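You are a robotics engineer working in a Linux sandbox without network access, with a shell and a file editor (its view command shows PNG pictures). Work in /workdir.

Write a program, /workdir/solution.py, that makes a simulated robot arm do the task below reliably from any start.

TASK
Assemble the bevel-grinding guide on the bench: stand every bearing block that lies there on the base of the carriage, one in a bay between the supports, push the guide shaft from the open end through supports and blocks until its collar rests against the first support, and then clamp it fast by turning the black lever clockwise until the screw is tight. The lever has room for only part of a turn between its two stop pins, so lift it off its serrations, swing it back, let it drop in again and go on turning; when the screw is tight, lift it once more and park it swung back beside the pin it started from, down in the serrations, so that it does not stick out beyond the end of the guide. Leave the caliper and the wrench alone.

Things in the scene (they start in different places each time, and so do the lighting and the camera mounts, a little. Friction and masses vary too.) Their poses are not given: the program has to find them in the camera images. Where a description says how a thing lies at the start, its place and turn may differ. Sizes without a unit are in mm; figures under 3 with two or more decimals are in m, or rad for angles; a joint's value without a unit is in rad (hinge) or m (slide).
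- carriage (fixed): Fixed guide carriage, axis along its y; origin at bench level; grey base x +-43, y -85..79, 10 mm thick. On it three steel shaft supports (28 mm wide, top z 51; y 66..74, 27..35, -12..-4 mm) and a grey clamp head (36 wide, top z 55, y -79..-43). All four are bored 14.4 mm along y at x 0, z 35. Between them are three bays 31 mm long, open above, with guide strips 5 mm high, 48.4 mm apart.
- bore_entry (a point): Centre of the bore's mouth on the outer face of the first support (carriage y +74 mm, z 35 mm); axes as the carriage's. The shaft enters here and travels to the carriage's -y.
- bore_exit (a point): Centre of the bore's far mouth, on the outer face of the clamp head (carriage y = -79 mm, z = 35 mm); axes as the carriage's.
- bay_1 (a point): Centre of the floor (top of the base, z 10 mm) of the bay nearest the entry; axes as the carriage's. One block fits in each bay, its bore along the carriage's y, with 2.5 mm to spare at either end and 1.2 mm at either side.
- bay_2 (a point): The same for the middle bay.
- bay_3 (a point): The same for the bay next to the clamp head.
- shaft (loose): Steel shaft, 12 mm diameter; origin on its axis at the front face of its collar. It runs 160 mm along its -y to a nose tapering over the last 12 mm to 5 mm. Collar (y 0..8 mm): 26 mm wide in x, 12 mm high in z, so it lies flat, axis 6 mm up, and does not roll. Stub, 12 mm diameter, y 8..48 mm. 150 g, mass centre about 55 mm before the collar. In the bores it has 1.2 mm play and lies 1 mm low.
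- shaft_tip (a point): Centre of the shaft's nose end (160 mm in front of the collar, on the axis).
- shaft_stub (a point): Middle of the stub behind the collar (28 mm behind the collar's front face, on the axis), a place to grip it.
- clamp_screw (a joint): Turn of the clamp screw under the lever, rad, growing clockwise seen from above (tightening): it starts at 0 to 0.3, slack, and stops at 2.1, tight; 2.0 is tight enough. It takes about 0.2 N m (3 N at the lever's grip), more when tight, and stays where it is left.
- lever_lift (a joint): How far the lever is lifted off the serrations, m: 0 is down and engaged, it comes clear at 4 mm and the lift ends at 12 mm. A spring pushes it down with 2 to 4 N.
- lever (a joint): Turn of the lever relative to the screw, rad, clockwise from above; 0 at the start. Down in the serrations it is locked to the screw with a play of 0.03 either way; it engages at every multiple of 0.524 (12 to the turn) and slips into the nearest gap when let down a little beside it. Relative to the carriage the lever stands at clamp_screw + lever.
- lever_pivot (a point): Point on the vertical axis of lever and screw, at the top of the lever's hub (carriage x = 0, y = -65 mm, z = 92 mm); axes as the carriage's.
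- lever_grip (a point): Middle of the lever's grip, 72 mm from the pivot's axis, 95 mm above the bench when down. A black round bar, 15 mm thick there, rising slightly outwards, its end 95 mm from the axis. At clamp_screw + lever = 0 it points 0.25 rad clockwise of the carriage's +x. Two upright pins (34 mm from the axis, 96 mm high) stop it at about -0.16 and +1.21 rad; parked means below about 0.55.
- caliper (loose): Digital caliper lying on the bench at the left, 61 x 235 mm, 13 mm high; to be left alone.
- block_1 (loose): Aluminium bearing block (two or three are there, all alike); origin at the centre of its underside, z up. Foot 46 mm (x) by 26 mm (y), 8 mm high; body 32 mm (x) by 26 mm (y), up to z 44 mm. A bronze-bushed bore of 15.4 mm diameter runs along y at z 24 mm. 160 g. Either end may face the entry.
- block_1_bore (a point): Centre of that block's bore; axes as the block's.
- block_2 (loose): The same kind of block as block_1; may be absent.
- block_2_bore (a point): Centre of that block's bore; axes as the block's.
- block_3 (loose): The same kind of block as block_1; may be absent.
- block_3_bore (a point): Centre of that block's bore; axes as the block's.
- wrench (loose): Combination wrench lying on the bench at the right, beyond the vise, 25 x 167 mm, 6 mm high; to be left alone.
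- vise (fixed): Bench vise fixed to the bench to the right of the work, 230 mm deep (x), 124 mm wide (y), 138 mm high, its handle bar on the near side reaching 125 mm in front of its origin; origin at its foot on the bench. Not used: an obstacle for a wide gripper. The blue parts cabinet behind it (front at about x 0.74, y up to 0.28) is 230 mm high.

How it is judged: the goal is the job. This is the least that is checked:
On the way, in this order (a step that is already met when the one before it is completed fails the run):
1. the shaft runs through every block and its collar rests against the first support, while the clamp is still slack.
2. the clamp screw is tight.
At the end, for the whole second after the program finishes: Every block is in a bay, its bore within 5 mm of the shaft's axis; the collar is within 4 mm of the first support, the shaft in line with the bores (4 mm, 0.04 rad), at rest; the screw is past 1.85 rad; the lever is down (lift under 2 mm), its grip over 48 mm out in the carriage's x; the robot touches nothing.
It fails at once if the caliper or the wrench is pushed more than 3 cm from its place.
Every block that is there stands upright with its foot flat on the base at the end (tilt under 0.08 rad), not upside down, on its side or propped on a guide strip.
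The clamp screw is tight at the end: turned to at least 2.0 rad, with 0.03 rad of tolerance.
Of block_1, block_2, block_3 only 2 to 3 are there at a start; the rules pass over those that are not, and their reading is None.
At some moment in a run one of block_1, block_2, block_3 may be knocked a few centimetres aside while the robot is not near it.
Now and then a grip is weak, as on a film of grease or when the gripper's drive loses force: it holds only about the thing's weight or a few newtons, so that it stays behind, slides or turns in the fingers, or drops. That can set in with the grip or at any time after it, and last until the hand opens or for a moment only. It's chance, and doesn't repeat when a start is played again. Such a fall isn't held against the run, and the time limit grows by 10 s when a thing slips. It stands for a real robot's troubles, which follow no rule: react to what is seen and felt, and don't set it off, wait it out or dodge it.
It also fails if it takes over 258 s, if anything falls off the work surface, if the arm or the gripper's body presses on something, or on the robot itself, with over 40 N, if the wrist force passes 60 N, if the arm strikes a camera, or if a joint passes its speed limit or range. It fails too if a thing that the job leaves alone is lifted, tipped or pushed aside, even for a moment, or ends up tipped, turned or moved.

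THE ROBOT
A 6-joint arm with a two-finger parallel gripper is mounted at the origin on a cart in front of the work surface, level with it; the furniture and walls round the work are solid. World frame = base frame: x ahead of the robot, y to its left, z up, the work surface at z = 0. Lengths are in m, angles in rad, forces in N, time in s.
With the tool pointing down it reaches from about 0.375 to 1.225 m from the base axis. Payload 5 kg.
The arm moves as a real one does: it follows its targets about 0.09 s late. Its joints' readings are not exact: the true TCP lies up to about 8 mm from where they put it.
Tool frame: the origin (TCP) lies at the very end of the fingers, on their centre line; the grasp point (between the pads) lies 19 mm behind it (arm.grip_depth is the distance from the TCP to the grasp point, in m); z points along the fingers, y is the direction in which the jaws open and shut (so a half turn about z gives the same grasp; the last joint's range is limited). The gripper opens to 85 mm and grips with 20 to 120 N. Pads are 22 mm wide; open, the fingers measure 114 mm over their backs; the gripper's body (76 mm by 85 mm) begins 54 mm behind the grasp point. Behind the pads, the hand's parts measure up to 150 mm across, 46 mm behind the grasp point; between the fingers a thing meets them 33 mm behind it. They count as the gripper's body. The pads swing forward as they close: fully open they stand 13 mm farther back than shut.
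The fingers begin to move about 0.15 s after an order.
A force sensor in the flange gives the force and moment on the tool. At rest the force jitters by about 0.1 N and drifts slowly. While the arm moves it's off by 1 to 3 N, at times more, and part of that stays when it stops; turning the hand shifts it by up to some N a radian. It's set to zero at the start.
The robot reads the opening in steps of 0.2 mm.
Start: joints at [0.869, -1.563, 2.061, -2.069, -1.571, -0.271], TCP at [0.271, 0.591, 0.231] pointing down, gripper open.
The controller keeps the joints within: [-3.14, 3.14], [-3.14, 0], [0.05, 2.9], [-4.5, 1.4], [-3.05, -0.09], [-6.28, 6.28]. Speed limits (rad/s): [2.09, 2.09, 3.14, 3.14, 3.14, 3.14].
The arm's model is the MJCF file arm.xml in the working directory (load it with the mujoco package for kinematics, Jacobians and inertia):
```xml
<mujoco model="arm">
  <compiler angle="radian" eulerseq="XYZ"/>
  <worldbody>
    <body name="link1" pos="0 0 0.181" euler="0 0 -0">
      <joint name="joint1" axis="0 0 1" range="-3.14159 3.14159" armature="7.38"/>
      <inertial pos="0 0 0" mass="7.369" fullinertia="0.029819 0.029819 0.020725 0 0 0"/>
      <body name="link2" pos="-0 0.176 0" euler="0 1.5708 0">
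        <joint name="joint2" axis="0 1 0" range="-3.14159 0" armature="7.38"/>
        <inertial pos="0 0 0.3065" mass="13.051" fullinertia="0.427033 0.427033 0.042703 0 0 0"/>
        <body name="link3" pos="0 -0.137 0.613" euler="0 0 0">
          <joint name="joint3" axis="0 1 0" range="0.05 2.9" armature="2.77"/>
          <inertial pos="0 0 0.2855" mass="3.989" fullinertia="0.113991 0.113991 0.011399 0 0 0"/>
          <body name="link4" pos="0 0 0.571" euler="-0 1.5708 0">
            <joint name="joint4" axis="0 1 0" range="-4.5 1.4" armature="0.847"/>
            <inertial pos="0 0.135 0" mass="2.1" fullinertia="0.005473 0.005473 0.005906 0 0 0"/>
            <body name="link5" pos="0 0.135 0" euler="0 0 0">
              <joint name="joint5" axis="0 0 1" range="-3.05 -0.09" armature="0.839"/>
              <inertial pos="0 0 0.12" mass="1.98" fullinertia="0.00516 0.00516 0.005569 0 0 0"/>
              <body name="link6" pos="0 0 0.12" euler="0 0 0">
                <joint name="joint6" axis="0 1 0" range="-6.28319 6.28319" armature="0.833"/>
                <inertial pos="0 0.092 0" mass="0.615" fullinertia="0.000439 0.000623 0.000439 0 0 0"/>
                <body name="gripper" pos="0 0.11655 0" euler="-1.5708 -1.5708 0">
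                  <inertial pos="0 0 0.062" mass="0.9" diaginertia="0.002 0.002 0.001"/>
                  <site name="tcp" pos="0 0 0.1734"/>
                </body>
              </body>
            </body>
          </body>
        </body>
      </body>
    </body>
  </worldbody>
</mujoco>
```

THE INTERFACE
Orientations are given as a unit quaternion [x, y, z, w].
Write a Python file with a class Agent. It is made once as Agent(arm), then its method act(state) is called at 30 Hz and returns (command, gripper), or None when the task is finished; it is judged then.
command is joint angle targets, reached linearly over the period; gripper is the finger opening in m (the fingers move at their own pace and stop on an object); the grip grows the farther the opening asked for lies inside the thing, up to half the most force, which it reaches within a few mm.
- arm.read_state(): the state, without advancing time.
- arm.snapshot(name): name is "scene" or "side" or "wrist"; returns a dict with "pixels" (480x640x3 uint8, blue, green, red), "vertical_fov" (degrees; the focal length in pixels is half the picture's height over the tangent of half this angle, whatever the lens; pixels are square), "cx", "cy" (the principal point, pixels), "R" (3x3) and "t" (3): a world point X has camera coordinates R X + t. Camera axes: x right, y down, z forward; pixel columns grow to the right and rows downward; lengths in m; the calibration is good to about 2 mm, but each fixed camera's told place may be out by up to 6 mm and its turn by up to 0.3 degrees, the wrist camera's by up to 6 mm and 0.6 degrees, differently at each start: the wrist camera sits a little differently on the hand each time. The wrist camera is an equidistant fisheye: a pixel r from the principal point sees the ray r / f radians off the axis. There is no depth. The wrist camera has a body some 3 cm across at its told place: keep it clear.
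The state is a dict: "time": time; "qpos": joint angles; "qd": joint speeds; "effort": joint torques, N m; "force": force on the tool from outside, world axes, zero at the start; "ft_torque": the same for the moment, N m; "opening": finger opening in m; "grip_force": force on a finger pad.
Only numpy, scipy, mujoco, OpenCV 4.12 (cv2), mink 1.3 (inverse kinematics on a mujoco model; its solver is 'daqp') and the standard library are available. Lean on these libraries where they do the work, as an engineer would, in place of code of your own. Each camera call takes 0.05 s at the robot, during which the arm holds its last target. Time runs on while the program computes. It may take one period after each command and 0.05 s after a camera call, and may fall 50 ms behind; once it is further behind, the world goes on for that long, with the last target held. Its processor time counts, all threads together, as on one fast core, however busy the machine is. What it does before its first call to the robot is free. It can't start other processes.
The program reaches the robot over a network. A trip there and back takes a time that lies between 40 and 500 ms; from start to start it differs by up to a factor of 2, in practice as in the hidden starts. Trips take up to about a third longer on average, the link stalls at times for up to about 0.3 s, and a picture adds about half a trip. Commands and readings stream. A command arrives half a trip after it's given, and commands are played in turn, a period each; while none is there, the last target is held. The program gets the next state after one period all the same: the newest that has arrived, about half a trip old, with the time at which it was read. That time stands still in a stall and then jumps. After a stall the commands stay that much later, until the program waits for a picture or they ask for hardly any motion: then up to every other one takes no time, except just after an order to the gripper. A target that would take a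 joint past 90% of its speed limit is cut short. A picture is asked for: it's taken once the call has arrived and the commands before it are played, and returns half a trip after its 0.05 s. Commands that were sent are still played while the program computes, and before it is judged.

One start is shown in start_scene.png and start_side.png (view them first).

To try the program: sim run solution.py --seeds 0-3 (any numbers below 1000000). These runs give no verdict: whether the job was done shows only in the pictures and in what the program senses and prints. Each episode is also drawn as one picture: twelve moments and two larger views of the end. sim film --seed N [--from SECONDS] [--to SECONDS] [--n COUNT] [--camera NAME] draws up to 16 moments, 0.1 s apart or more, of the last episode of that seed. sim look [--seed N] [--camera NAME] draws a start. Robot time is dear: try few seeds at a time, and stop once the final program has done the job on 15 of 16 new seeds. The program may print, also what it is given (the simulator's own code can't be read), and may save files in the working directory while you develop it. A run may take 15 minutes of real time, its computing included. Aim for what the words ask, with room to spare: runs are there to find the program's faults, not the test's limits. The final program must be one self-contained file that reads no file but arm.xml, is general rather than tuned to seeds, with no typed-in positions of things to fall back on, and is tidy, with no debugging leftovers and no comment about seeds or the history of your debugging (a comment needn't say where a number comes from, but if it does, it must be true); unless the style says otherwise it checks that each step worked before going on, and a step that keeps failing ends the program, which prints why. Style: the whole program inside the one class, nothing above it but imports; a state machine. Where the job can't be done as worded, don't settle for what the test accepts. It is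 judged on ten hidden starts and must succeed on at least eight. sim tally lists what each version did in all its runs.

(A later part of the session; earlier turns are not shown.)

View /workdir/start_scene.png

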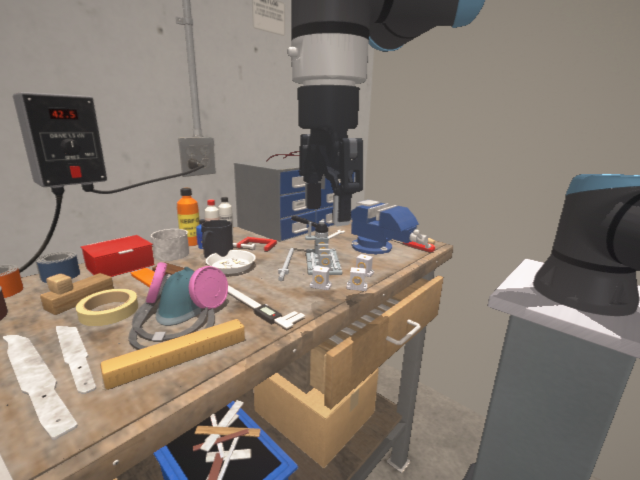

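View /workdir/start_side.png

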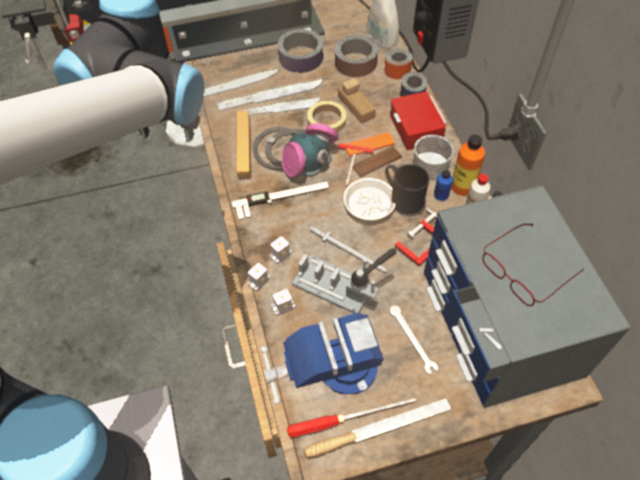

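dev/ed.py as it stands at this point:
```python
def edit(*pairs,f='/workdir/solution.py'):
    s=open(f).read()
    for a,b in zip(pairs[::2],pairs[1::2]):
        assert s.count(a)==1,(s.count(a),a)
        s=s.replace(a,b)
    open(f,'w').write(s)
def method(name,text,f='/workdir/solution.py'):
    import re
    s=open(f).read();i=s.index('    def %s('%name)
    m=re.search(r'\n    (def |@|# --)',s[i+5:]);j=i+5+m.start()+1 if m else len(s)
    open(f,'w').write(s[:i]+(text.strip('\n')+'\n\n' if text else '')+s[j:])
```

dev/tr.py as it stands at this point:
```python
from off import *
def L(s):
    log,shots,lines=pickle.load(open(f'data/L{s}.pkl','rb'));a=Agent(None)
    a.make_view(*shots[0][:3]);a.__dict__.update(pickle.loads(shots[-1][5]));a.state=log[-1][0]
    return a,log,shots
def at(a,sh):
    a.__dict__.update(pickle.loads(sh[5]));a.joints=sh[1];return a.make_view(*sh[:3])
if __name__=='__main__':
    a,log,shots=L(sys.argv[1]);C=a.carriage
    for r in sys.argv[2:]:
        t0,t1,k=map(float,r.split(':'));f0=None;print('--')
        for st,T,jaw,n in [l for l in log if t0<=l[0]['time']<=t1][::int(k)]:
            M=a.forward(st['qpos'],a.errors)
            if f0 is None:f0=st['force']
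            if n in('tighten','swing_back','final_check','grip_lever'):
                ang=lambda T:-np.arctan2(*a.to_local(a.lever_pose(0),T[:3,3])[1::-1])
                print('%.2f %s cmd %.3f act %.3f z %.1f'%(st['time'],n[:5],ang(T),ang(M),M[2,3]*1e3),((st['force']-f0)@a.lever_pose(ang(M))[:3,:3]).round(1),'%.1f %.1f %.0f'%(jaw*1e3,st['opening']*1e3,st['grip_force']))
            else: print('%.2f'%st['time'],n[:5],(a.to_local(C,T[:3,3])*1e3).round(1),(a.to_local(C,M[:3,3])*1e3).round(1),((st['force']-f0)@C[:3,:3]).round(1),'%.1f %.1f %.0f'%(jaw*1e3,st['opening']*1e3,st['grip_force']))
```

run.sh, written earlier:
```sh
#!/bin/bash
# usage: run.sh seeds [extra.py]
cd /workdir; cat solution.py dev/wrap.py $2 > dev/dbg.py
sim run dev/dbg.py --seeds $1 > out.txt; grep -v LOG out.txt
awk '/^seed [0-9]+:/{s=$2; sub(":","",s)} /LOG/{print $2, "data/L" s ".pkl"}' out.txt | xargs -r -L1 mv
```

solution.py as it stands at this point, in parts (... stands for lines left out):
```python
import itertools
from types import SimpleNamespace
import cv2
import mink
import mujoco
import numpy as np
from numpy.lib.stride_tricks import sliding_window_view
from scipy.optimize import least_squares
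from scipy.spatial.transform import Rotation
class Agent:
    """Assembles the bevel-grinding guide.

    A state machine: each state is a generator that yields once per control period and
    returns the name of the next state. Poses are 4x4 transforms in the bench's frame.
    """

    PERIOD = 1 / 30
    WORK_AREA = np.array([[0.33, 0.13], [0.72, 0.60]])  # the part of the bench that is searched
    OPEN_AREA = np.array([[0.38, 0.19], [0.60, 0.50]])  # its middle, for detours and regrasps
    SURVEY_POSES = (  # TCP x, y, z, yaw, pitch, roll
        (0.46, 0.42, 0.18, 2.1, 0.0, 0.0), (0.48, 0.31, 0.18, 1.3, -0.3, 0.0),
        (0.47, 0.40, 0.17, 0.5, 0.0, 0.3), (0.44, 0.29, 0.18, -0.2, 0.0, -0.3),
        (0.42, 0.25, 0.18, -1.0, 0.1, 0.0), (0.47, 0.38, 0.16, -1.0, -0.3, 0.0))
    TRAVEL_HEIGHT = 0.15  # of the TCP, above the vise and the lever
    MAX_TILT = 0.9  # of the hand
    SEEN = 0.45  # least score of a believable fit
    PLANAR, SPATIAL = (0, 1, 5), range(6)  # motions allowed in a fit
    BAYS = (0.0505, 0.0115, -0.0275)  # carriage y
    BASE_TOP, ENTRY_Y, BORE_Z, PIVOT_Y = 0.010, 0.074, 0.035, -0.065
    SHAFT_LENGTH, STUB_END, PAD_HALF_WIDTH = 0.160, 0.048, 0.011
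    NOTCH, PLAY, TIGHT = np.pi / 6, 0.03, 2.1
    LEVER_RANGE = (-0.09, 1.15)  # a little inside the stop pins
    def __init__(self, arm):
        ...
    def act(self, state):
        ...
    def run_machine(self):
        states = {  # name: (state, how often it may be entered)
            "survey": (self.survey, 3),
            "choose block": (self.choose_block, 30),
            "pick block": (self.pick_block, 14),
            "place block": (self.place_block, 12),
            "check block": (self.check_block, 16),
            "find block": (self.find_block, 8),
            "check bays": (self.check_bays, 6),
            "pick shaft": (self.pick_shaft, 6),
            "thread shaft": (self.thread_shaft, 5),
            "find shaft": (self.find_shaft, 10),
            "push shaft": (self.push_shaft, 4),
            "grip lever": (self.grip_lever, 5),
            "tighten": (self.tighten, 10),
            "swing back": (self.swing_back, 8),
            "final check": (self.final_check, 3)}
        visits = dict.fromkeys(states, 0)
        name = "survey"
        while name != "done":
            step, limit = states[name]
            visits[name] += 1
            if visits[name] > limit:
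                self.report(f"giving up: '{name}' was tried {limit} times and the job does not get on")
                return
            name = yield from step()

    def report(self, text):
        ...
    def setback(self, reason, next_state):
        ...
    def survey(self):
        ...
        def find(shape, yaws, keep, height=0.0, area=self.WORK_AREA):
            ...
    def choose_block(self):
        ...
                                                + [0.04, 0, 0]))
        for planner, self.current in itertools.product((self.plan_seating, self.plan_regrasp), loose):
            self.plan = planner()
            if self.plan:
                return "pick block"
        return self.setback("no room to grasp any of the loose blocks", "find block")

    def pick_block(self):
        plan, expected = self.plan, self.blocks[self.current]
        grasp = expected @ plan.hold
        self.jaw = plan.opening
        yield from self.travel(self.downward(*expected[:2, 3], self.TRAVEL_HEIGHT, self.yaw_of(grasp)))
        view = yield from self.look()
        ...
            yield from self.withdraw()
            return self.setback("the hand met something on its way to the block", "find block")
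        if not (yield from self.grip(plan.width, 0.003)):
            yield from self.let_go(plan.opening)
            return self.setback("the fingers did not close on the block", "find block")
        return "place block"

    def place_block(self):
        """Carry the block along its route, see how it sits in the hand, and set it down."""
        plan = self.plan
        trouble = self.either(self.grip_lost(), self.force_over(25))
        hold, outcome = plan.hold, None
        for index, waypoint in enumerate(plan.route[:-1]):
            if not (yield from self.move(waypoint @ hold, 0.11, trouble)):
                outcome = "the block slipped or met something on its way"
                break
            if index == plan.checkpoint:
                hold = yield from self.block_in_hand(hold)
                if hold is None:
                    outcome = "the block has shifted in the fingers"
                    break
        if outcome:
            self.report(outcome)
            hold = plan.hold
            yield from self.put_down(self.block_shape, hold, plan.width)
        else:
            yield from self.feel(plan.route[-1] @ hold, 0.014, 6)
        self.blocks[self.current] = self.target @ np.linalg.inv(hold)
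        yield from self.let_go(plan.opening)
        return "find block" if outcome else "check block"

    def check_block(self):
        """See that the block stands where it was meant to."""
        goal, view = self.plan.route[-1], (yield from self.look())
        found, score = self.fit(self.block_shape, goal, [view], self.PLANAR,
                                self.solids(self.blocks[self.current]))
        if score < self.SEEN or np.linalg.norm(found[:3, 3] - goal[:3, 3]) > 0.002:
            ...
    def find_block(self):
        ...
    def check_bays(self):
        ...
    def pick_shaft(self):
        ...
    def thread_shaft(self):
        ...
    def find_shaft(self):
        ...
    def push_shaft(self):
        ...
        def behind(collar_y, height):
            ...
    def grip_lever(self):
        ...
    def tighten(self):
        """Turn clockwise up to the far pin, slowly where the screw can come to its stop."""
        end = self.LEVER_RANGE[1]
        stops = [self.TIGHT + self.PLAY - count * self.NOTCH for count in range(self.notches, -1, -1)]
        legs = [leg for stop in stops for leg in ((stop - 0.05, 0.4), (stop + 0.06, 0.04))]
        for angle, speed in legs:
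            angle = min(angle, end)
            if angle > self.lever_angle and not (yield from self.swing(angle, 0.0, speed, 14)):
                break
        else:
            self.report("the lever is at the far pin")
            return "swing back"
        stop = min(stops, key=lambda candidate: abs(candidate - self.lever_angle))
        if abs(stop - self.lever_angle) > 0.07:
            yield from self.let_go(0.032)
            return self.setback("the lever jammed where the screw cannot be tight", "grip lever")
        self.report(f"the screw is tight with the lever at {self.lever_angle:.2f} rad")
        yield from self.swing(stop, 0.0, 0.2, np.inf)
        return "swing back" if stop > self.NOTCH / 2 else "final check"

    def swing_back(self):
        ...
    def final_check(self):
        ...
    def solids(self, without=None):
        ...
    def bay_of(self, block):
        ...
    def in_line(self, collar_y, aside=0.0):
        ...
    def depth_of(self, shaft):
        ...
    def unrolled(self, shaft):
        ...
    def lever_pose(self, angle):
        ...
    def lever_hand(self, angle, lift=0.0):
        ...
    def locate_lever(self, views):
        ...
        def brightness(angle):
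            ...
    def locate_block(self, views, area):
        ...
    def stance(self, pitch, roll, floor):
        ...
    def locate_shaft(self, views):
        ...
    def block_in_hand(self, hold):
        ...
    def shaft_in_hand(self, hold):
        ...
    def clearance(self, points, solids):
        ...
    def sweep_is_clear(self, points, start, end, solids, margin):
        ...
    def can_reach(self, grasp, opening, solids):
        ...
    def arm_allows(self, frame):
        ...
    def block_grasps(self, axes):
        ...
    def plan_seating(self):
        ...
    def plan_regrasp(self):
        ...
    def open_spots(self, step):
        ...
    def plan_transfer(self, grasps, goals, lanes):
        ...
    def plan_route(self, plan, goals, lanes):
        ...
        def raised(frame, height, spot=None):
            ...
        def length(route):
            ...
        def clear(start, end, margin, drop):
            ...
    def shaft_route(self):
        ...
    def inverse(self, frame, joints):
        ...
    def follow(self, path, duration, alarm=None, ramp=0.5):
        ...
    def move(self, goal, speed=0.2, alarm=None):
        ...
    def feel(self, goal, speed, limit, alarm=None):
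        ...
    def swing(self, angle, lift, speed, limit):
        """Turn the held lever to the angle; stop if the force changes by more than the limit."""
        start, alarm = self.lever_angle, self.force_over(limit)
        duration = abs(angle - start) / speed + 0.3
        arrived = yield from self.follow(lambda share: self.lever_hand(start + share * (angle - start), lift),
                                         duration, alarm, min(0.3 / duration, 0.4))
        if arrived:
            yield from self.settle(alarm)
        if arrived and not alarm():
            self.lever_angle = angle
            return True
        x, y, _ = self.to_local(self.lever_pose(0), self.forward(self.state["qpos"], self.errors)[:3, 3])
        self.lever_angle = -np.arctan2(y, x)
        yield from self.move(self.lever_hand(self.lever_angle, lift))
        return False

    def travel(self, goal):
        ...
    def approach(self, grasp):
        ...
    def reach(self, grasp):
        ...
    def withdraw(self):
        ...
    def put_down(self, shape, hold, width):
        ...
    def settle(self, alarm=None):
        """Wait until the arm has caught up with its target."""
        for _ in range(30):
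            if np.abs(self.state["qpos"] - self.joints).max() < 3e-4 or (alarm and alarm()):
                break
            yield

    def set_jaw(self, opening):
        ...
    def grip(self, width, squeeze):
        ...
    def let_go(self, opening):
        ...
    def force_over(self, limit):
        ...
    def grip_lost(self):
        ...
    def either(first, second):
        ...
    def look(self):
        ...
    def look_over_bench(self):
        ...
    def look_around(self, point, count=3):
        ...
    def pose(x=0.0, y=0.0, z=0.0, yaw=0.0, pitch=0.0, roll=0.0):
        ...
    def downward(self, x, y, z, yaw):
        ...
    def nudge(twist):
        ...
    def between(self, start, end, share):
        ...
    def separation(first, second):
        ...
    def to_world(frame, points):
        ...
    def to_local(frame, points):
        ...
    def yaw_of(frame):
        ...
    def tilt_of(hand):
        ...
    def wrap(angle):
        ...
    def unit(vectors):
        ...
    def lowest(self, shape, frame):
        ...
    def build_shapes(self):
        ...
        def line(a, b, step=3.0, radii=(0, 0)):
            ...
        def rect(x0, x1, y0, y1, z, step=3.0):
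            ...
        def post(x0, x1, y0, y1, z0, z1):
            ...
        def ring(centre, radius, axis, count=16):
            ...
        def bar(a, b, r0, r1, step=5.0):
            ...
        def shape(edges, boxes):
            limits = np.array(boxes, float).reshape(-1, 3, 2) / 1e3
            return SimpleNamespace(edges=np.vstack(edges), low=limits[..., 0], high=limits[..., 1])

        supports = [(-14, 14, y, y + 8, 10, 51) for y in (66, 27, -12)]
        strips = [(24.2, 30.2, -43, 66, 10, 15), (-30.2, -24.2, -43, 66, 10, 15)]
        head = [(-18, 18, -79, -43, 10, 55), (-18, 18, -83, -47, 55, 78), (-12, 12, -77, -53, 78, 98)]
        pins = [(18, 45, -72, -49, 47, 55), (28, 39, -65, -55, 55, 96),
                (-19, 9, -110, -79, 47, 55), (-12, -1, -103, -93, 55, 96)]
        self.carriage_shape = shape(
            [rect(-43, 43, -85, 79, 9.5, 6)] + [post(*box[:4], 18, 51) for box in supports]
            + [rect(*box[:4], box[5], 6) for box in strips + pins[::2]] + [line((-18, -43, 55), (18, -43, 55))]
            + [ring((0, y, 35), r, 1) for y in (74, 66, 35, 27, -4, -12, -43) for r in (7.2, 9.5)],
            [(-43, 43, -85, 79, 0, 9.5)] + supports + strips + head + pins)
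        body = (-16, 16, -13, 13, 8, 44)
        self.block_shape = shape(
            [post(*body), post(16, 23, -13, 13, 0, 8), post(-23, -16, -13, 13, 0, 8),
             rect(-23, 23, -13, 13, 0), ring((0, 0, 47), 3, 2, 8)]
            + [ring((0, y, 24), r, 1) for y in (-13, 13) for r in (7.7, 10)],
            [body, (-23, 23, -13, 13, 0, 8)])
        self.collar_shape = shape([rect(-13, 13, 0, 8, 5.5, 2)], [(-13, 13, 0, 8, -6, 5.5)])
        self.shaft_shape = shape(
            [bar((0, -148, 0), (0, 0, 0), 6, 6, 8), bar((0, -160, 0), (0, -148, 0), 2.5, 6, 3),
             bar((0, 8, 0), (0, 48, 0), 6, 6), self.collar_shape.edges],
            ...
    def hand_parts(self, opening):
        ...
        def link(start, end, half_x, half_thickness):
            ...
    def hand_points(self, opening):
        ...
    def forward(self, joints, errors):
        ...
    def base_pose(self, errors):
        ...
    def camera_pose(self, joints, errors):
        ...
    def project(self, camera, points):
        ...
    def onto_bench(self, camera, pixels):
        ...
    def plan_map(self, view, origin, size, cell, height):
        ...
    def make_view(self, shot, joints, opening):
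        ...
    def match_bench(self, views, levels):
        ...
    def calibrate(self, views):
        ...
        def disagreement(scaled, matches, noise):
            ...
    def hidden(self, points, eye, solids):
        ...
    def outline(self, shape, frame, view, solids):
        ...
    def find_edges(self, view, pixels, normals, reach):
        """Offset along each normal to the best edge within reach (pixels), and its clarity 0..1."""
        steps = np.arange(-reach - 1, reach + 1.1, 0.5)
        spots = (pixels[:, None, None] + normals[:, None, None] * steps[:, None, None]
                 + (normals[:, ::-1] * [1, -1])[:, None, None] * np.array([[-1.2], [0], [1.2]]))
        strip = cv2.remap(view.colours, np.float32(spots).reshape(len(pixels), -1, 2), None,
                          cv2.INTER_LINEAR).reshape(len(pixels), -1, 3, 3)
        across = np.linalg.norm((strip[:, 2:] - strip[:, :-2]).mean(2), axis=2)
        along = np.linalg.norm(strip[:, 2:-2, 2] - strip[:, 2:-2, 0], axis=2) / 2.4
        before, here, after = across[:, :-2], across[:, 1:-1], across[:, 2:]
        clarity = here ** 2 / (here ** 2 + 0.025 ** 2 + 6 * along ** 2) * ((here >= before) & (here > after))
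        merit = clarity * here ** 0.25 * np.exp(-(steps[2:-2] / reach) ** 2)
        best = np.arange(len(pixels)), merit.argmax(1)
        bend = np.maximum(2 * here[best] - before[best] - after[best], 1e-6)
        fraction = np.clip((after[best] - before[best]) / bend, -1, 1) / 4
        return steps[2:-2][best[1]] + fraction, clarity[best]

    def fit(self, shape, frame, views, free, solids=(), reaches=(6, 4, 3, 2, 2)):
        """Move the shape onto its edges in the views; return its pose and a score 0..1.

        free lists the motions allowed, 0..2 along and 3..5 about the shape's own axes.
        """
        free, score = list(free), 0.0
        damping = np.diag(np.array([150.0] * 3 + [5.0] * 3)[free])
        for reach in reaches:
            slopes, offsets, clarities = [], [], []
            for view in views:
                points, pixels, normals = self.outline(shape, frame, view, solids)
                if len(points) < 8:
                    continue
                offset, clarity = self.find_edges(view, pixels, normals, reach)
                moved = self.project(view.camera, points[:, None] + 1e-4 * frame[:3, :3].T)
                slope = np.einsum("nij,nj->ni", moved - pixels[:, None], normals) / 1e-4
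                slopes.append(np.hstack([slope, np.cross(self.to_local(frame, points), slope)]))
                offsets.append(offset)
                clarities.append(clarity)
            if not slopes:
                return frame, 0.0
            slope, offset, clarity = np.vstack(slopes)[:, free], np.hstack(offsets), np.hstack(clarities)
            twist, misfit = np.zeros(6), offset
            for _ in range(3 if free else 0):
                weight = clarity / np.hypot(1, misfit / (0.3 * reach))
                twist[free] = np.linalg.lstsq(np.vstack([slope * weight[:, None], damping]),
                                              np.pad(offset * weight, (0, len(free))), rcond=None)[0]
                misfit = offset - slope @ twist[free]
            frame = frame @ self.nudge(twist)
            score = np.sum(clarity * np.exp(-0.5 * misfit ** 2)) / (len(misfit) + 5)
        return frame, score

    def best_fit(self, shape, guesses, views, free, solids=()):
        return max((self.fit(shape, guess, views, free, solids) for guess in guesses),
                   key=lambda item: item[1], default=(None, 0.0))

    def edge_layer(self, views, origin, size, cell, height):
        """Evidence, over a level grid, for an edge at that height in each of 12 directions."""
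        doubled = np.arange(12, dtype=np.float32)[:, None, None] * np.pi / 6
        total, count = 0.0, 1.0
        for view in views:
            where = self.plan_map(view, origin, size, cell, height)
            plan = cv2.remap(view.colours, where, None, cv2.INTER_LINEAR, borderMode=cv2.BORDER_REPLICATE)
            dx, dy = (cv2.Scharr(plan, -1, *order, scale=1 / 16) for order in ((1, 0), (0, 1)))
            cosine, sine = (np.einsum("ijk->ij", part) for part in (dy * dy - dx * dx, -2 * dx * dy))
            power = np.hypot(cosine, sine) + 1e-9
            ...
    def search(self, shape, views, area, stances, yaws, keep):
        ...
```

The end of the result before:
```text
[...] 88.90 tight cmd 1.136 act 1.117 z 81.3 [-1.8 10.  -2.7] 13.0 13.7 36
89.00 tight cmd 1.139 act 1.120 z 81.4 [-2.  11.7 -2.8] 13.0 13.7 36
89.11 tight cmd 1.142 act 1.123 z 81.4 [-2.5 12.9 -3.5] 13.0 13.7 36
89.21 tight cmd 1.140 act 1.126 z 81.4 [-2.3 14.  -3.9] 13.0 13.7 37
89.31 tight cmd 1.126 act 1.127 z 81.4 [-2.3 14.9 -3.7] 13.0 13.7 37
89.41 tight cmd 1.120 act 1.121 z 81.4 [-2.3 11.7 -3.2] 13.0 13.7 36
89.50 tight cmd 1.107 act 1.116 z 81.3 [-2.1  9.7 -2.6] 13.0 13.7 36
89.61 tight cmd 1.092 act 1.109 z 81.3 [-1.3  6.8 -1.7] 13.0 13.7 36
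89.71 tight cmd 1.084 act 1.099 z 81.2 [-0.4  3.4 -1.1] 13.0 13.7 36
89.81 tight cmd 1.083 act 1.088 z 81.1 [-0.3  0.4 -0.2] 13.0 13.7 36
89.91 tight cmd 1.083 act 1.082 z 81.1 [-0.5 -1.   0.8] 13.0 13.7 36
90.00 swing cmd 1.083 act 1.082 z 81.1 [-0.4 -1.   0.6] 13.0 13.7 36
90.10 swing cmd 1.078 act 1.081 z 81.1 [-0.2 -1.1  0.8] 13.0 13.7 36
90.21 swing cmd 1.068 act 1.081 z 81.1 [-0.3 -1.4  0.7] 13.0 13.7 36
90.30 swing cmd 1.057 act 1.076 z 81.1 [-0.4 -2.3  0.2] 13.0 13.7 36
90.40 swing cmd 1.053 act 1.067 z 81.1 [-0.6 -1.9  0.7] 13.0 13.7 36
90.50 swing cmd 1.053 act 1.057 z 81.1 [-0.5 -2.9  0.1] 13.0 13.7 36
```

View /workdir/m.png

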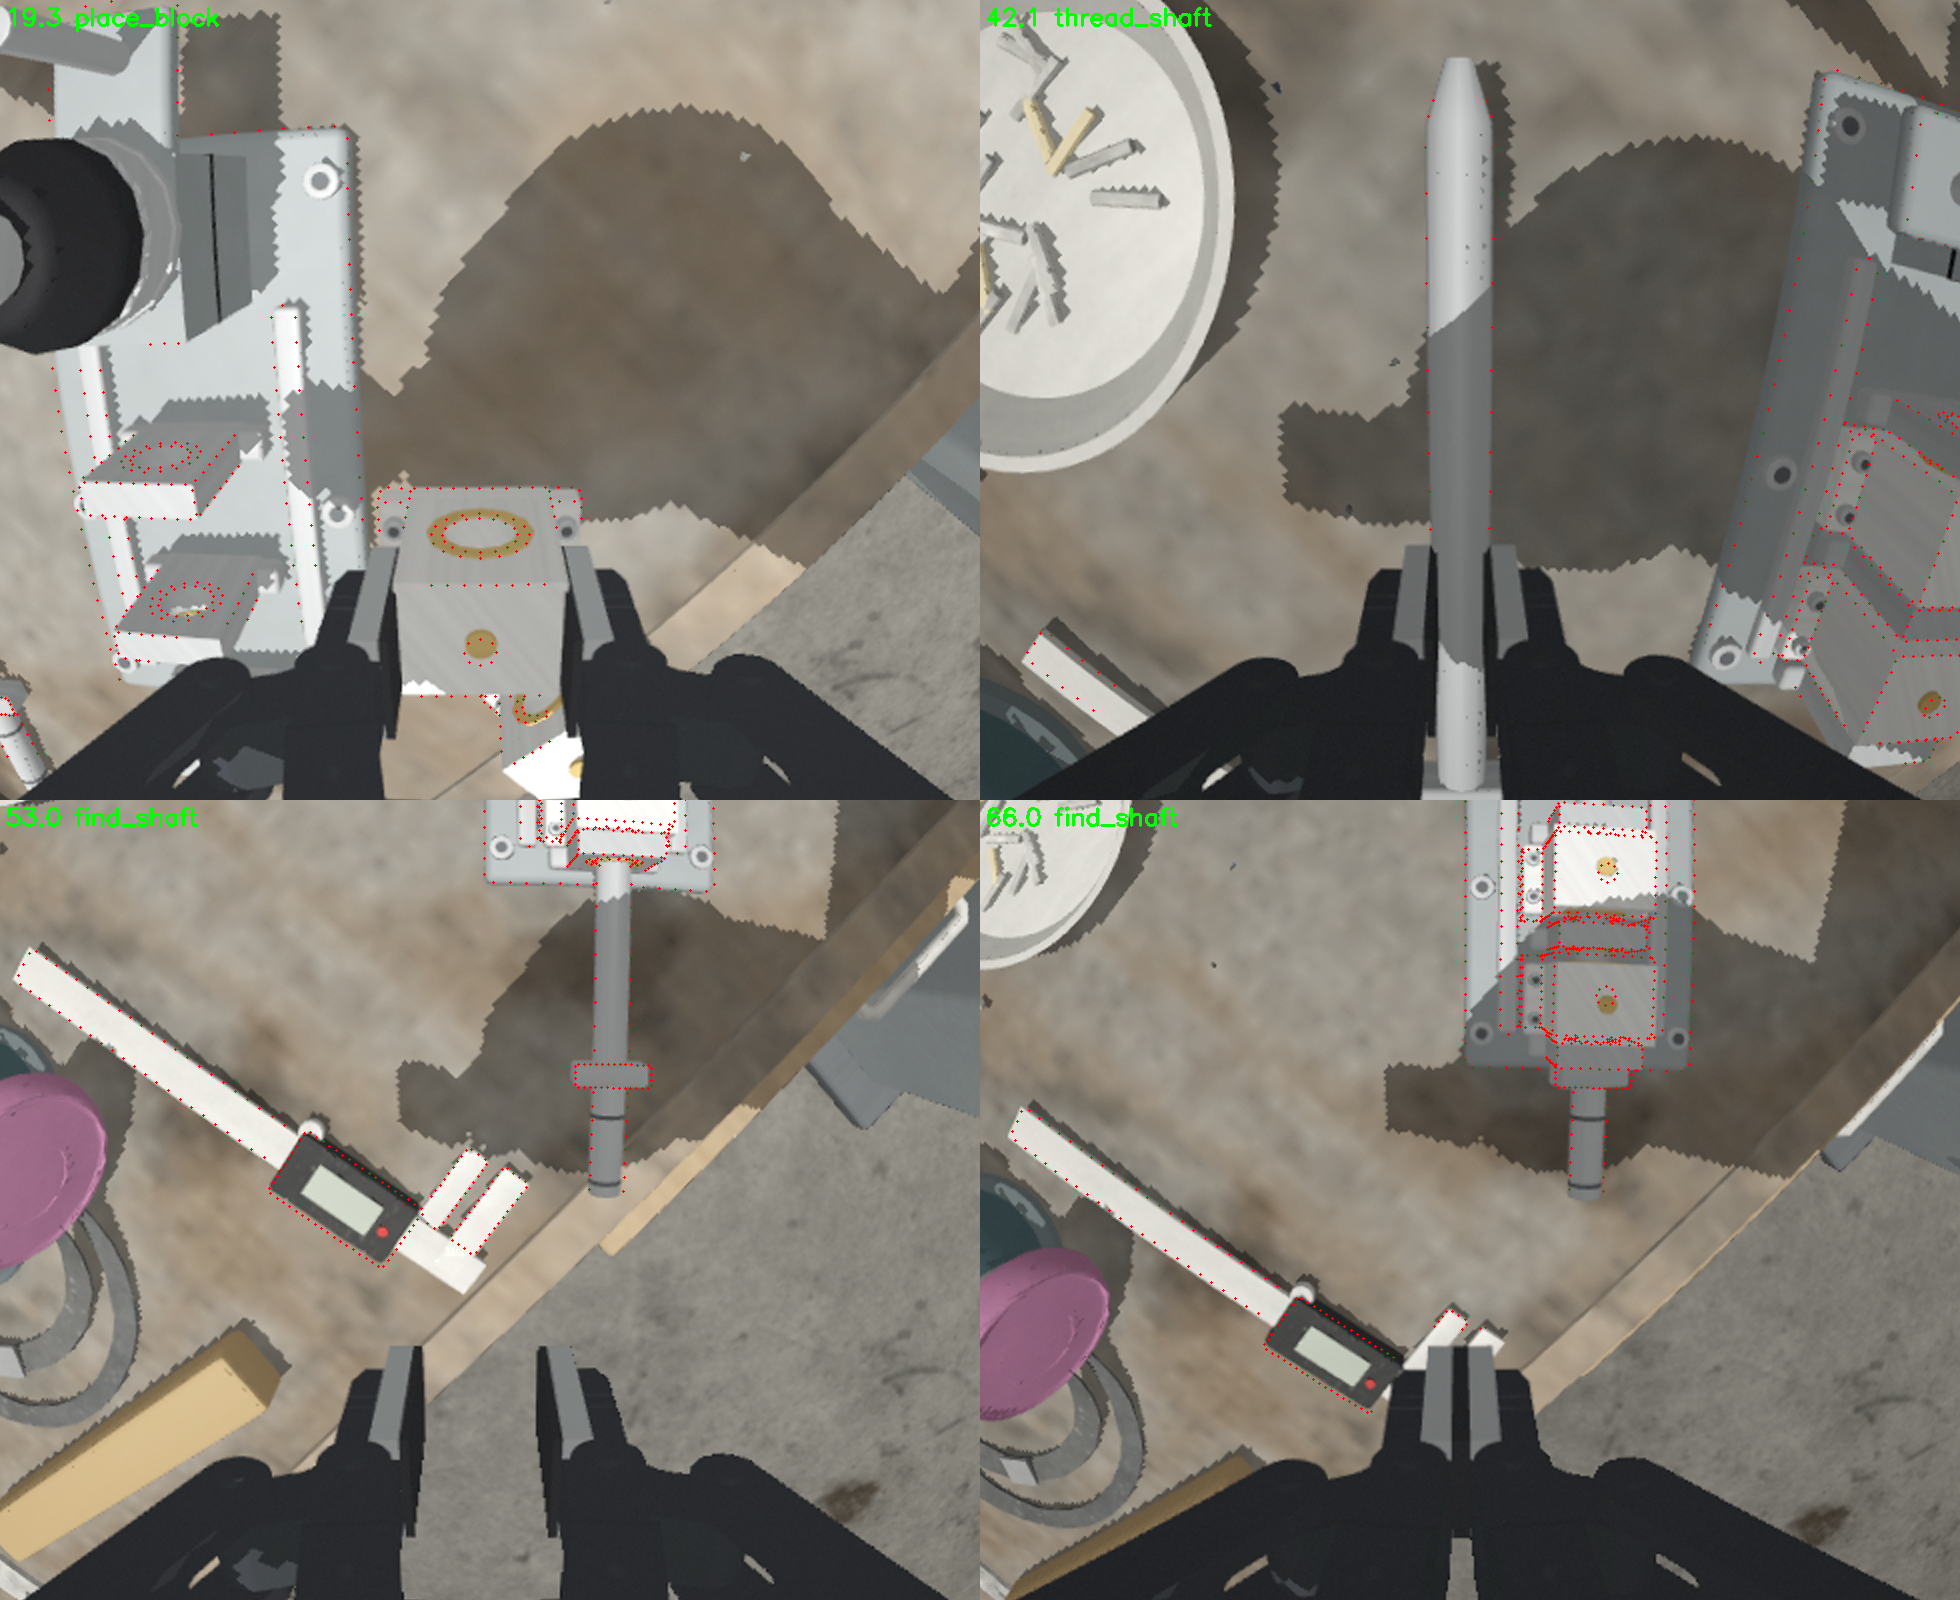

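```bash
cd /workdir/dev; python3 - <<'E'
from ed import *
edit("for y in (74, 66, 35, 27, -4, -12, -43) for r","for y in (74, 35, -4, -43) for r",
'''            [post(*body), post(16, 23, -13, 13, 0, 8), post(-23, -16, -13, 13, 0, 8),
             rect(-23, 23, -13, 13, 0), ring((0, 0, 47), 3, 2, 8)]
''','''            [post(*body), rect(16, 23, -13, 13, 8), rect(-23, -16, -13, 13, 8),
             rect(-23, 23, -13, 13, 0), ring((0, 0, 45.5), 2.7, 2, 8)]
            + [line((x, y, 0), (x, y, 8), 4) for x in (-23, 23) for y in (-13, 13)]
''',
"bar((0, 8, 0), (0, 48, 0), 6, 6), self.collar_shape.edges],","bar((0, 8, 0), (0, 48, 0), 6, 6), line((-2, -160, 0), (2, -160, 0), 1), self.collar_shape.edges],",
"for leg in ((stop - 0.05, 0.4), (stop + 0.06, 0.04))]","for leg in ((stop - 0.05, 0.4, 24), (stop + 0.07, 0.05, 9))]",
"for angle, speed in legs:","for angle, speed, limit in legs:",
"self.swing(angle, 0.0, speed, 14)","self.swing(angle, 0.0, speed, limit)",
"self.force_over(25))\n        hold","self.force_over(30))\n        hold",
'''        for _ in range(30):
            if np.abs(self.state["qpos"] - self.joints).max() < 3e-4 or (alarm and alarm()):
                break
''','''        start = self.state["time"]
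        while self.state["time"] < start + 1.5 and not (alarm and alarm()):
            lag = np.abs(self.state["qpos"] - self.joints).max()
            held_back = self.state["time"] > start + 0.15 and np.abs(self.state["qd"]).max() < 0.006
            if lag < (3e-3 if held_back else 3e-4):
                break
''',
"0.025 ** 2 + 6","self.TH ** 2 + 6", "    PERIOD = 1 / 30\n","    PERIOD = 1 / 30\n    TH = 0.025\n")
E
cd ..; cat > dev/t4.py <<'E'
from tr import *
a,log,shots=L(0)
for th in (.025,.016,.01):
    a.TH=th;print('TH',th)
    for sh in shots:
        if sh[4]=='place_block':
            v=at(a,sh);T=a.target@np.linalg.inv(a.plan.hold)
            r=a.fit(a.block_shape,T,[v],(1,2,3));print(' hand',round(r[1],2),ps(np.linalg.inv(T)@r[0]),'false',np.array([a.fit(a.block_shape,T@a.pose(0,y,z,0,0,r),[v],(1,2,3))[1] for y,z,r in [(0,.012,0),(0,-.012,0),(.008,0,0),(.012,0,.4),(-.012,0,-.4)]]))
        if sh[4] in('check_block','pick_block'):
            v=at(a,sh);T=a.blocks[a.current]
            print(' ',sh[4],round(a.fit(a.block_shape,T,[v],(0,1,5),a.solids(T))[1],2),'empty bay',round(a.fit(a.block_shape,a.carriage@a.pose(0,-.0275,.01),[v],(0,1,5),a.solids())[1],2))
    V=[at(a,s) for s in shots[:7]];V=[a.make_view(*s[:3]) for s in shots[:6]]
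    print(np.array([a.fit(a.block_shape,g,V,a.PLANAR)[1] for g in a.search(a.block_shape,V,a.WORK_AREA,[np.eye(4)],np.arange(0,3.14,.1),8)]))
E
OMP_NUM_THREADS=1 python3 dev/t4.py; python3 dev/tr.py 0 84:87.6:8
```

```text
TH 0.025
  pick_block 0.64 empty bay 0.37
 hand 0.52 [ 0.   0.1 -0.9][-0.    0.   -0.22] false [0.13 0.14 0.15 0.15 0.29]
  check_block 0.57 empty bay 0.12
  pick_block 0.61 empty bay 0.29
 hand 0.52 [-0.   0.1 -0.7][-0.    0.   -0.05] false [0.11 0.14 0.14 0.11 0.29]
  check_block 0.59 empty bay 0.28
[0.71 0.63 0.15 0.21 0.12 0.13 0.22 0.21]
TH 0.016
  pick_block 0.66 empty bay 0.4
 hand 0.57 [ 0.   0.1 -0.8][-0.    0.   -0.16] false [0.13 0.15 0.17 0.16 0.31]
  check_block 0.6 empty bay 0.13
  pick_block 0.63 empty bay 0.3
 hand 0.56 [-0.   0.1 -0.7][ 0.    0.   -0.06] false [0.13 0.16 0.15 0.11 0.31]
  check_block 0.62 empty bay 0.3
[0.73 0.66 0.17 0.22 0.14 0.15 0.24 0.22]
TH 0.01
  pick_block 0.66 empty bay 0.41
 hand 0.6 [-0.   0.1 -0.8][-0.    0.   -0.13] false [0.15 0.18 0.19 0.17 0.32]
  check_block 0.62 empty bay 0.16
  pick_block 0.65 empty bay 0.31
 hand 0.59 [ 0.   0.1 -0.7][-0.    0.   -0.06] false [0.14 0.18 0.16 0.12 0.33]
  check_block 0.63 empty bay 0.33
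[0.74 0.67 0.2  0.24 0.16 0.18 0.25 0.24]
--
84.01 tight cmd 0.319 act 0.241 z 81.1 [0. 0. 0.] 13.0 13.7 36
84.27 tight cmd 0.426 act 0.344 z 81.1 [-0.4  2.2  0.1] 13.0 13.7 36
84.53 tight cmd 0.533 act 0.451 z 81.1 [-0.6  1.3 -0. ] 13.0 13.7 36
84.81 tight cmd 0.639 act 0.561 z 81.1 [-0.3  3.5 -0.1] 13.0 13.7 36
85.08 tight cmd 0.746 act 0.667 z 81.1 [ 0.4  2.6 -0.4] 13.0 13.7 36
85.33 tight cmd 0.853 act 0.770 z 81.1 [-1.   3.4 -0.8] 13.0 13.7 36
85.60 tight cmd 0.959 act 0.877 z 81.1 [-1.4  5.   0.1] 13.0 13.7 36
85.88 tight cmd 1.032 act 0.985 z 81.1 [-1.7  5.  -1.4] 13.0 13.7 36
86.13 tight cmd 1.033 act 1.029 z 81.1 [-1.6  5.4 -1.2] 13.0 13.7 36
86.40 tight cmd 1.036 act 1.030 z 81.1 [-1.5  5.5 -0.9] 13.0 13.7 36
86.67 tight cmd 1.047 act 1.036 z 81.1 [-1.7  5.5 -1. ] 13.0 13.7 36
86.93 tight cmd 1.057 act 1.047 z 81.1 [-1.9  5.3 -0.2] 13.0 13.7 36
87.20 tight cmd 1.068 act 1.057 z 81.1 [-2.4  5.4 -0.7] 13.0 13.7 36
87.47 tight cmd 1.079 act 1.068 z 81.1 [-2.5  5.2 -1.2] 13.0 13.7 36
```

```bash
cd /workdir/dev; python3 - <<'E'
from ed import *
edit("self.TH ** 2","0.016 ** 2","    TH = 0.025\n","",
'''            score = np.sum(clarity * np.exp(-0.5 * misfit ** 2)) / (len(misfit) + 5)
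        return frame, score
''','''            score = np.sum(clarity * np.exp(-0.5 * misfit ** 2)) / (len(misfit) + 5)
        if shape is self.block_shape and self.nipple_is_missing(frame, views, solids):
            score /= 2
        return frame, score

    def nipple_is_missing(self, block, views, solids):
        """Whether the block's brass nipple should show but does not; an empty bay has a block's edges."""
        points = self.to_world(block, np.array([[0, 0, 0.045], [0.008, 0, 0.044], [-0.008, 0, 0.044]]))
        contrasts = []
        for view in views:
            pixels = np.float32(self.project(view.camera, points[None]))
            if (cv2.remap(view.free, pixels, None, cv2.INTER_NEAREST).all() and not
                    self.hidden(points, view.camera[:3, 3], [(self.block_shape, block), *solids]).any()):
                warmth = cv2.remap(view.colours, pixels, None, cv2.INTER_LINEAR)[0, :, 1]
                contrasts.append(warmth[0] - warmth[1:].mean())
        return bool(contrasts) and np.median(contrasts) < 0.1
''',
"start, alarm = self.lever_angle, self.force_over(limit)","start, alarm = self.lever_angle, self.either(self.force_over(limit), self.grip_lost())",
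'''        if abs(stop - self.lever_angle) > 0.07:
            yield from self.let_go(0.032)
            return self.setback("the lever jammed where the screw cannot be tight", "grip lever")''',
'''        if slipped() or not -0.04 < self.lever_angle - stop < 0.08:
            yield from self.let_go(0.032)
            return self.setback("the lever slipped, or jammed where the screw cannot be tight", "grip lever")''',
"        end = self.LEVER_RANGE[1]\n","        end, slipped = self.LEVER_RANGE[1], self.grip_lost()\n")
E
cd ..; time bash dev/run.sh 1,2,6,10
```

```text
seed 1: ran (96.4 s, 4.01 s of it while the program computed)
  peaks (forces smoothed over 0.04 s; joint_speed as a share of its limit): {'wrist_N': 12.51, 'joint_speed': 0.66}
  printed:
       8.9 s  found the carriage, the shaft and 2 blocks
      22.9 s  a block stands in bay 2
      33.5 s  a block stands in bay 1
      63.0 s  the shaft is home
      70.7 s  the lever is at the far pin
      82.0 s  the screw is tight with the lever at 1.11 rad
      90.6 s  the screw is tight with the lever at 0.06 rad
      95.0 s  done: the lever is parked at 0.01 rad, lift -0.5 mm
seed 2: stopped at 124.35 s: the arm or the gripper's body pressed on something with over 40 N (gripper body on parts_cabinet_c13) (124.35 s, 6.91 s of it while the program computed)
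  peaks (forces smoothed over 0.04 s; joint_speed as a share of its limit): {'wrist_N': 43.3, 'joint_speed': 0.75}
  printed:
       8.9 s  found the carriage, the shaft and 3 blocks
      23.4 s  a block stands in bay 1
      36.3 s  a block stands in bay 2
      36.3 s  no room to grasp any of the loose blocks
      41.0 s  found the block again, tilted 0.01 rad
      41.3 s  no room to grasp any of the loose blocks
      45.5 s  found the block again, tilted 0.01 rad
      45.7 s  no room to grasp any of the loose blocks
      49.7 s  found the block again, tilted 0.01 rad
      62.9 s  a block stands in bay 3
      92.5 s  the shaft is home
     100.5 s  the lever is at the far pin
     111.8 s  the screw is tight with the lever at 1.11 rad
     120.6 s  the screw is tight with the lever at 0.06 rad
seed 6: ran (111.37 s, 3.63 s of it while the program computed)
  peaks (forces smoothed over 0.04 s; joint_speed as a share of its limit): {'wrist_N': 26.27, 'joint_speed': 0.63}
  printed:
       9.2 s  found the carriage, the shaft and 3 blocks
      22.9 s  a block stands in bay 1
      35.7 s  a block stands in bay 3
      47.0 s  a block stands in bay 2
      77.1 s  the shaft is home
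      85.0 s  the lever is at the far pin
      96.4 s  the screw is tight with the lever at 1.11 rad
     105.4 s  the screw is tight with the lever at 0.06 rad
     110.0 s  done: the lever is parked at 0.01 rad, lift -0.4 mm
seed 10: stopped at 111.64 s: the arm or the gripper's body pressed on something with over 40 N (gripper body on parts_cabinet_c33) (111.64 s, 4.0 s of it while the program computed)
  peaks (forces smoothed over 0.04 s; joint_speed as a share of its limit): {'wrist_N': 55.37, 'joint_speed': 0.73}
  printed:
       9.4 s  found the carriage, the shaft and 3 blocks
      23.4 s  a block stands in bay 2
      33.8 s  a block stands in bay 1
      35.4 s  the block is not where it was
      38.6 s  found the block again, tilted 0.01 rad
      50.2 s  a block stands in bay 3
      80.0 s  the shaft is home
      87.8 s  the lever is at the far pin
      99.2 s  the screw is tight with the lever at 1.11 rad
     107.7 s  the screw is tight with the lever at 0.06 rad
seed 1 drawn, picture: /workdir/pics/film_15_1.png
seed 2 drawn, picture: /workdir/pics/film_15_2.png
seed 6 drawn, picture: /workdir/pics/film_15_6.png
seed 10 drawn, picture: /workdir/pics/film_15_10.png
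4 run

real	5m26.150s
user	0m0.070s
sys	0m0.017s
```

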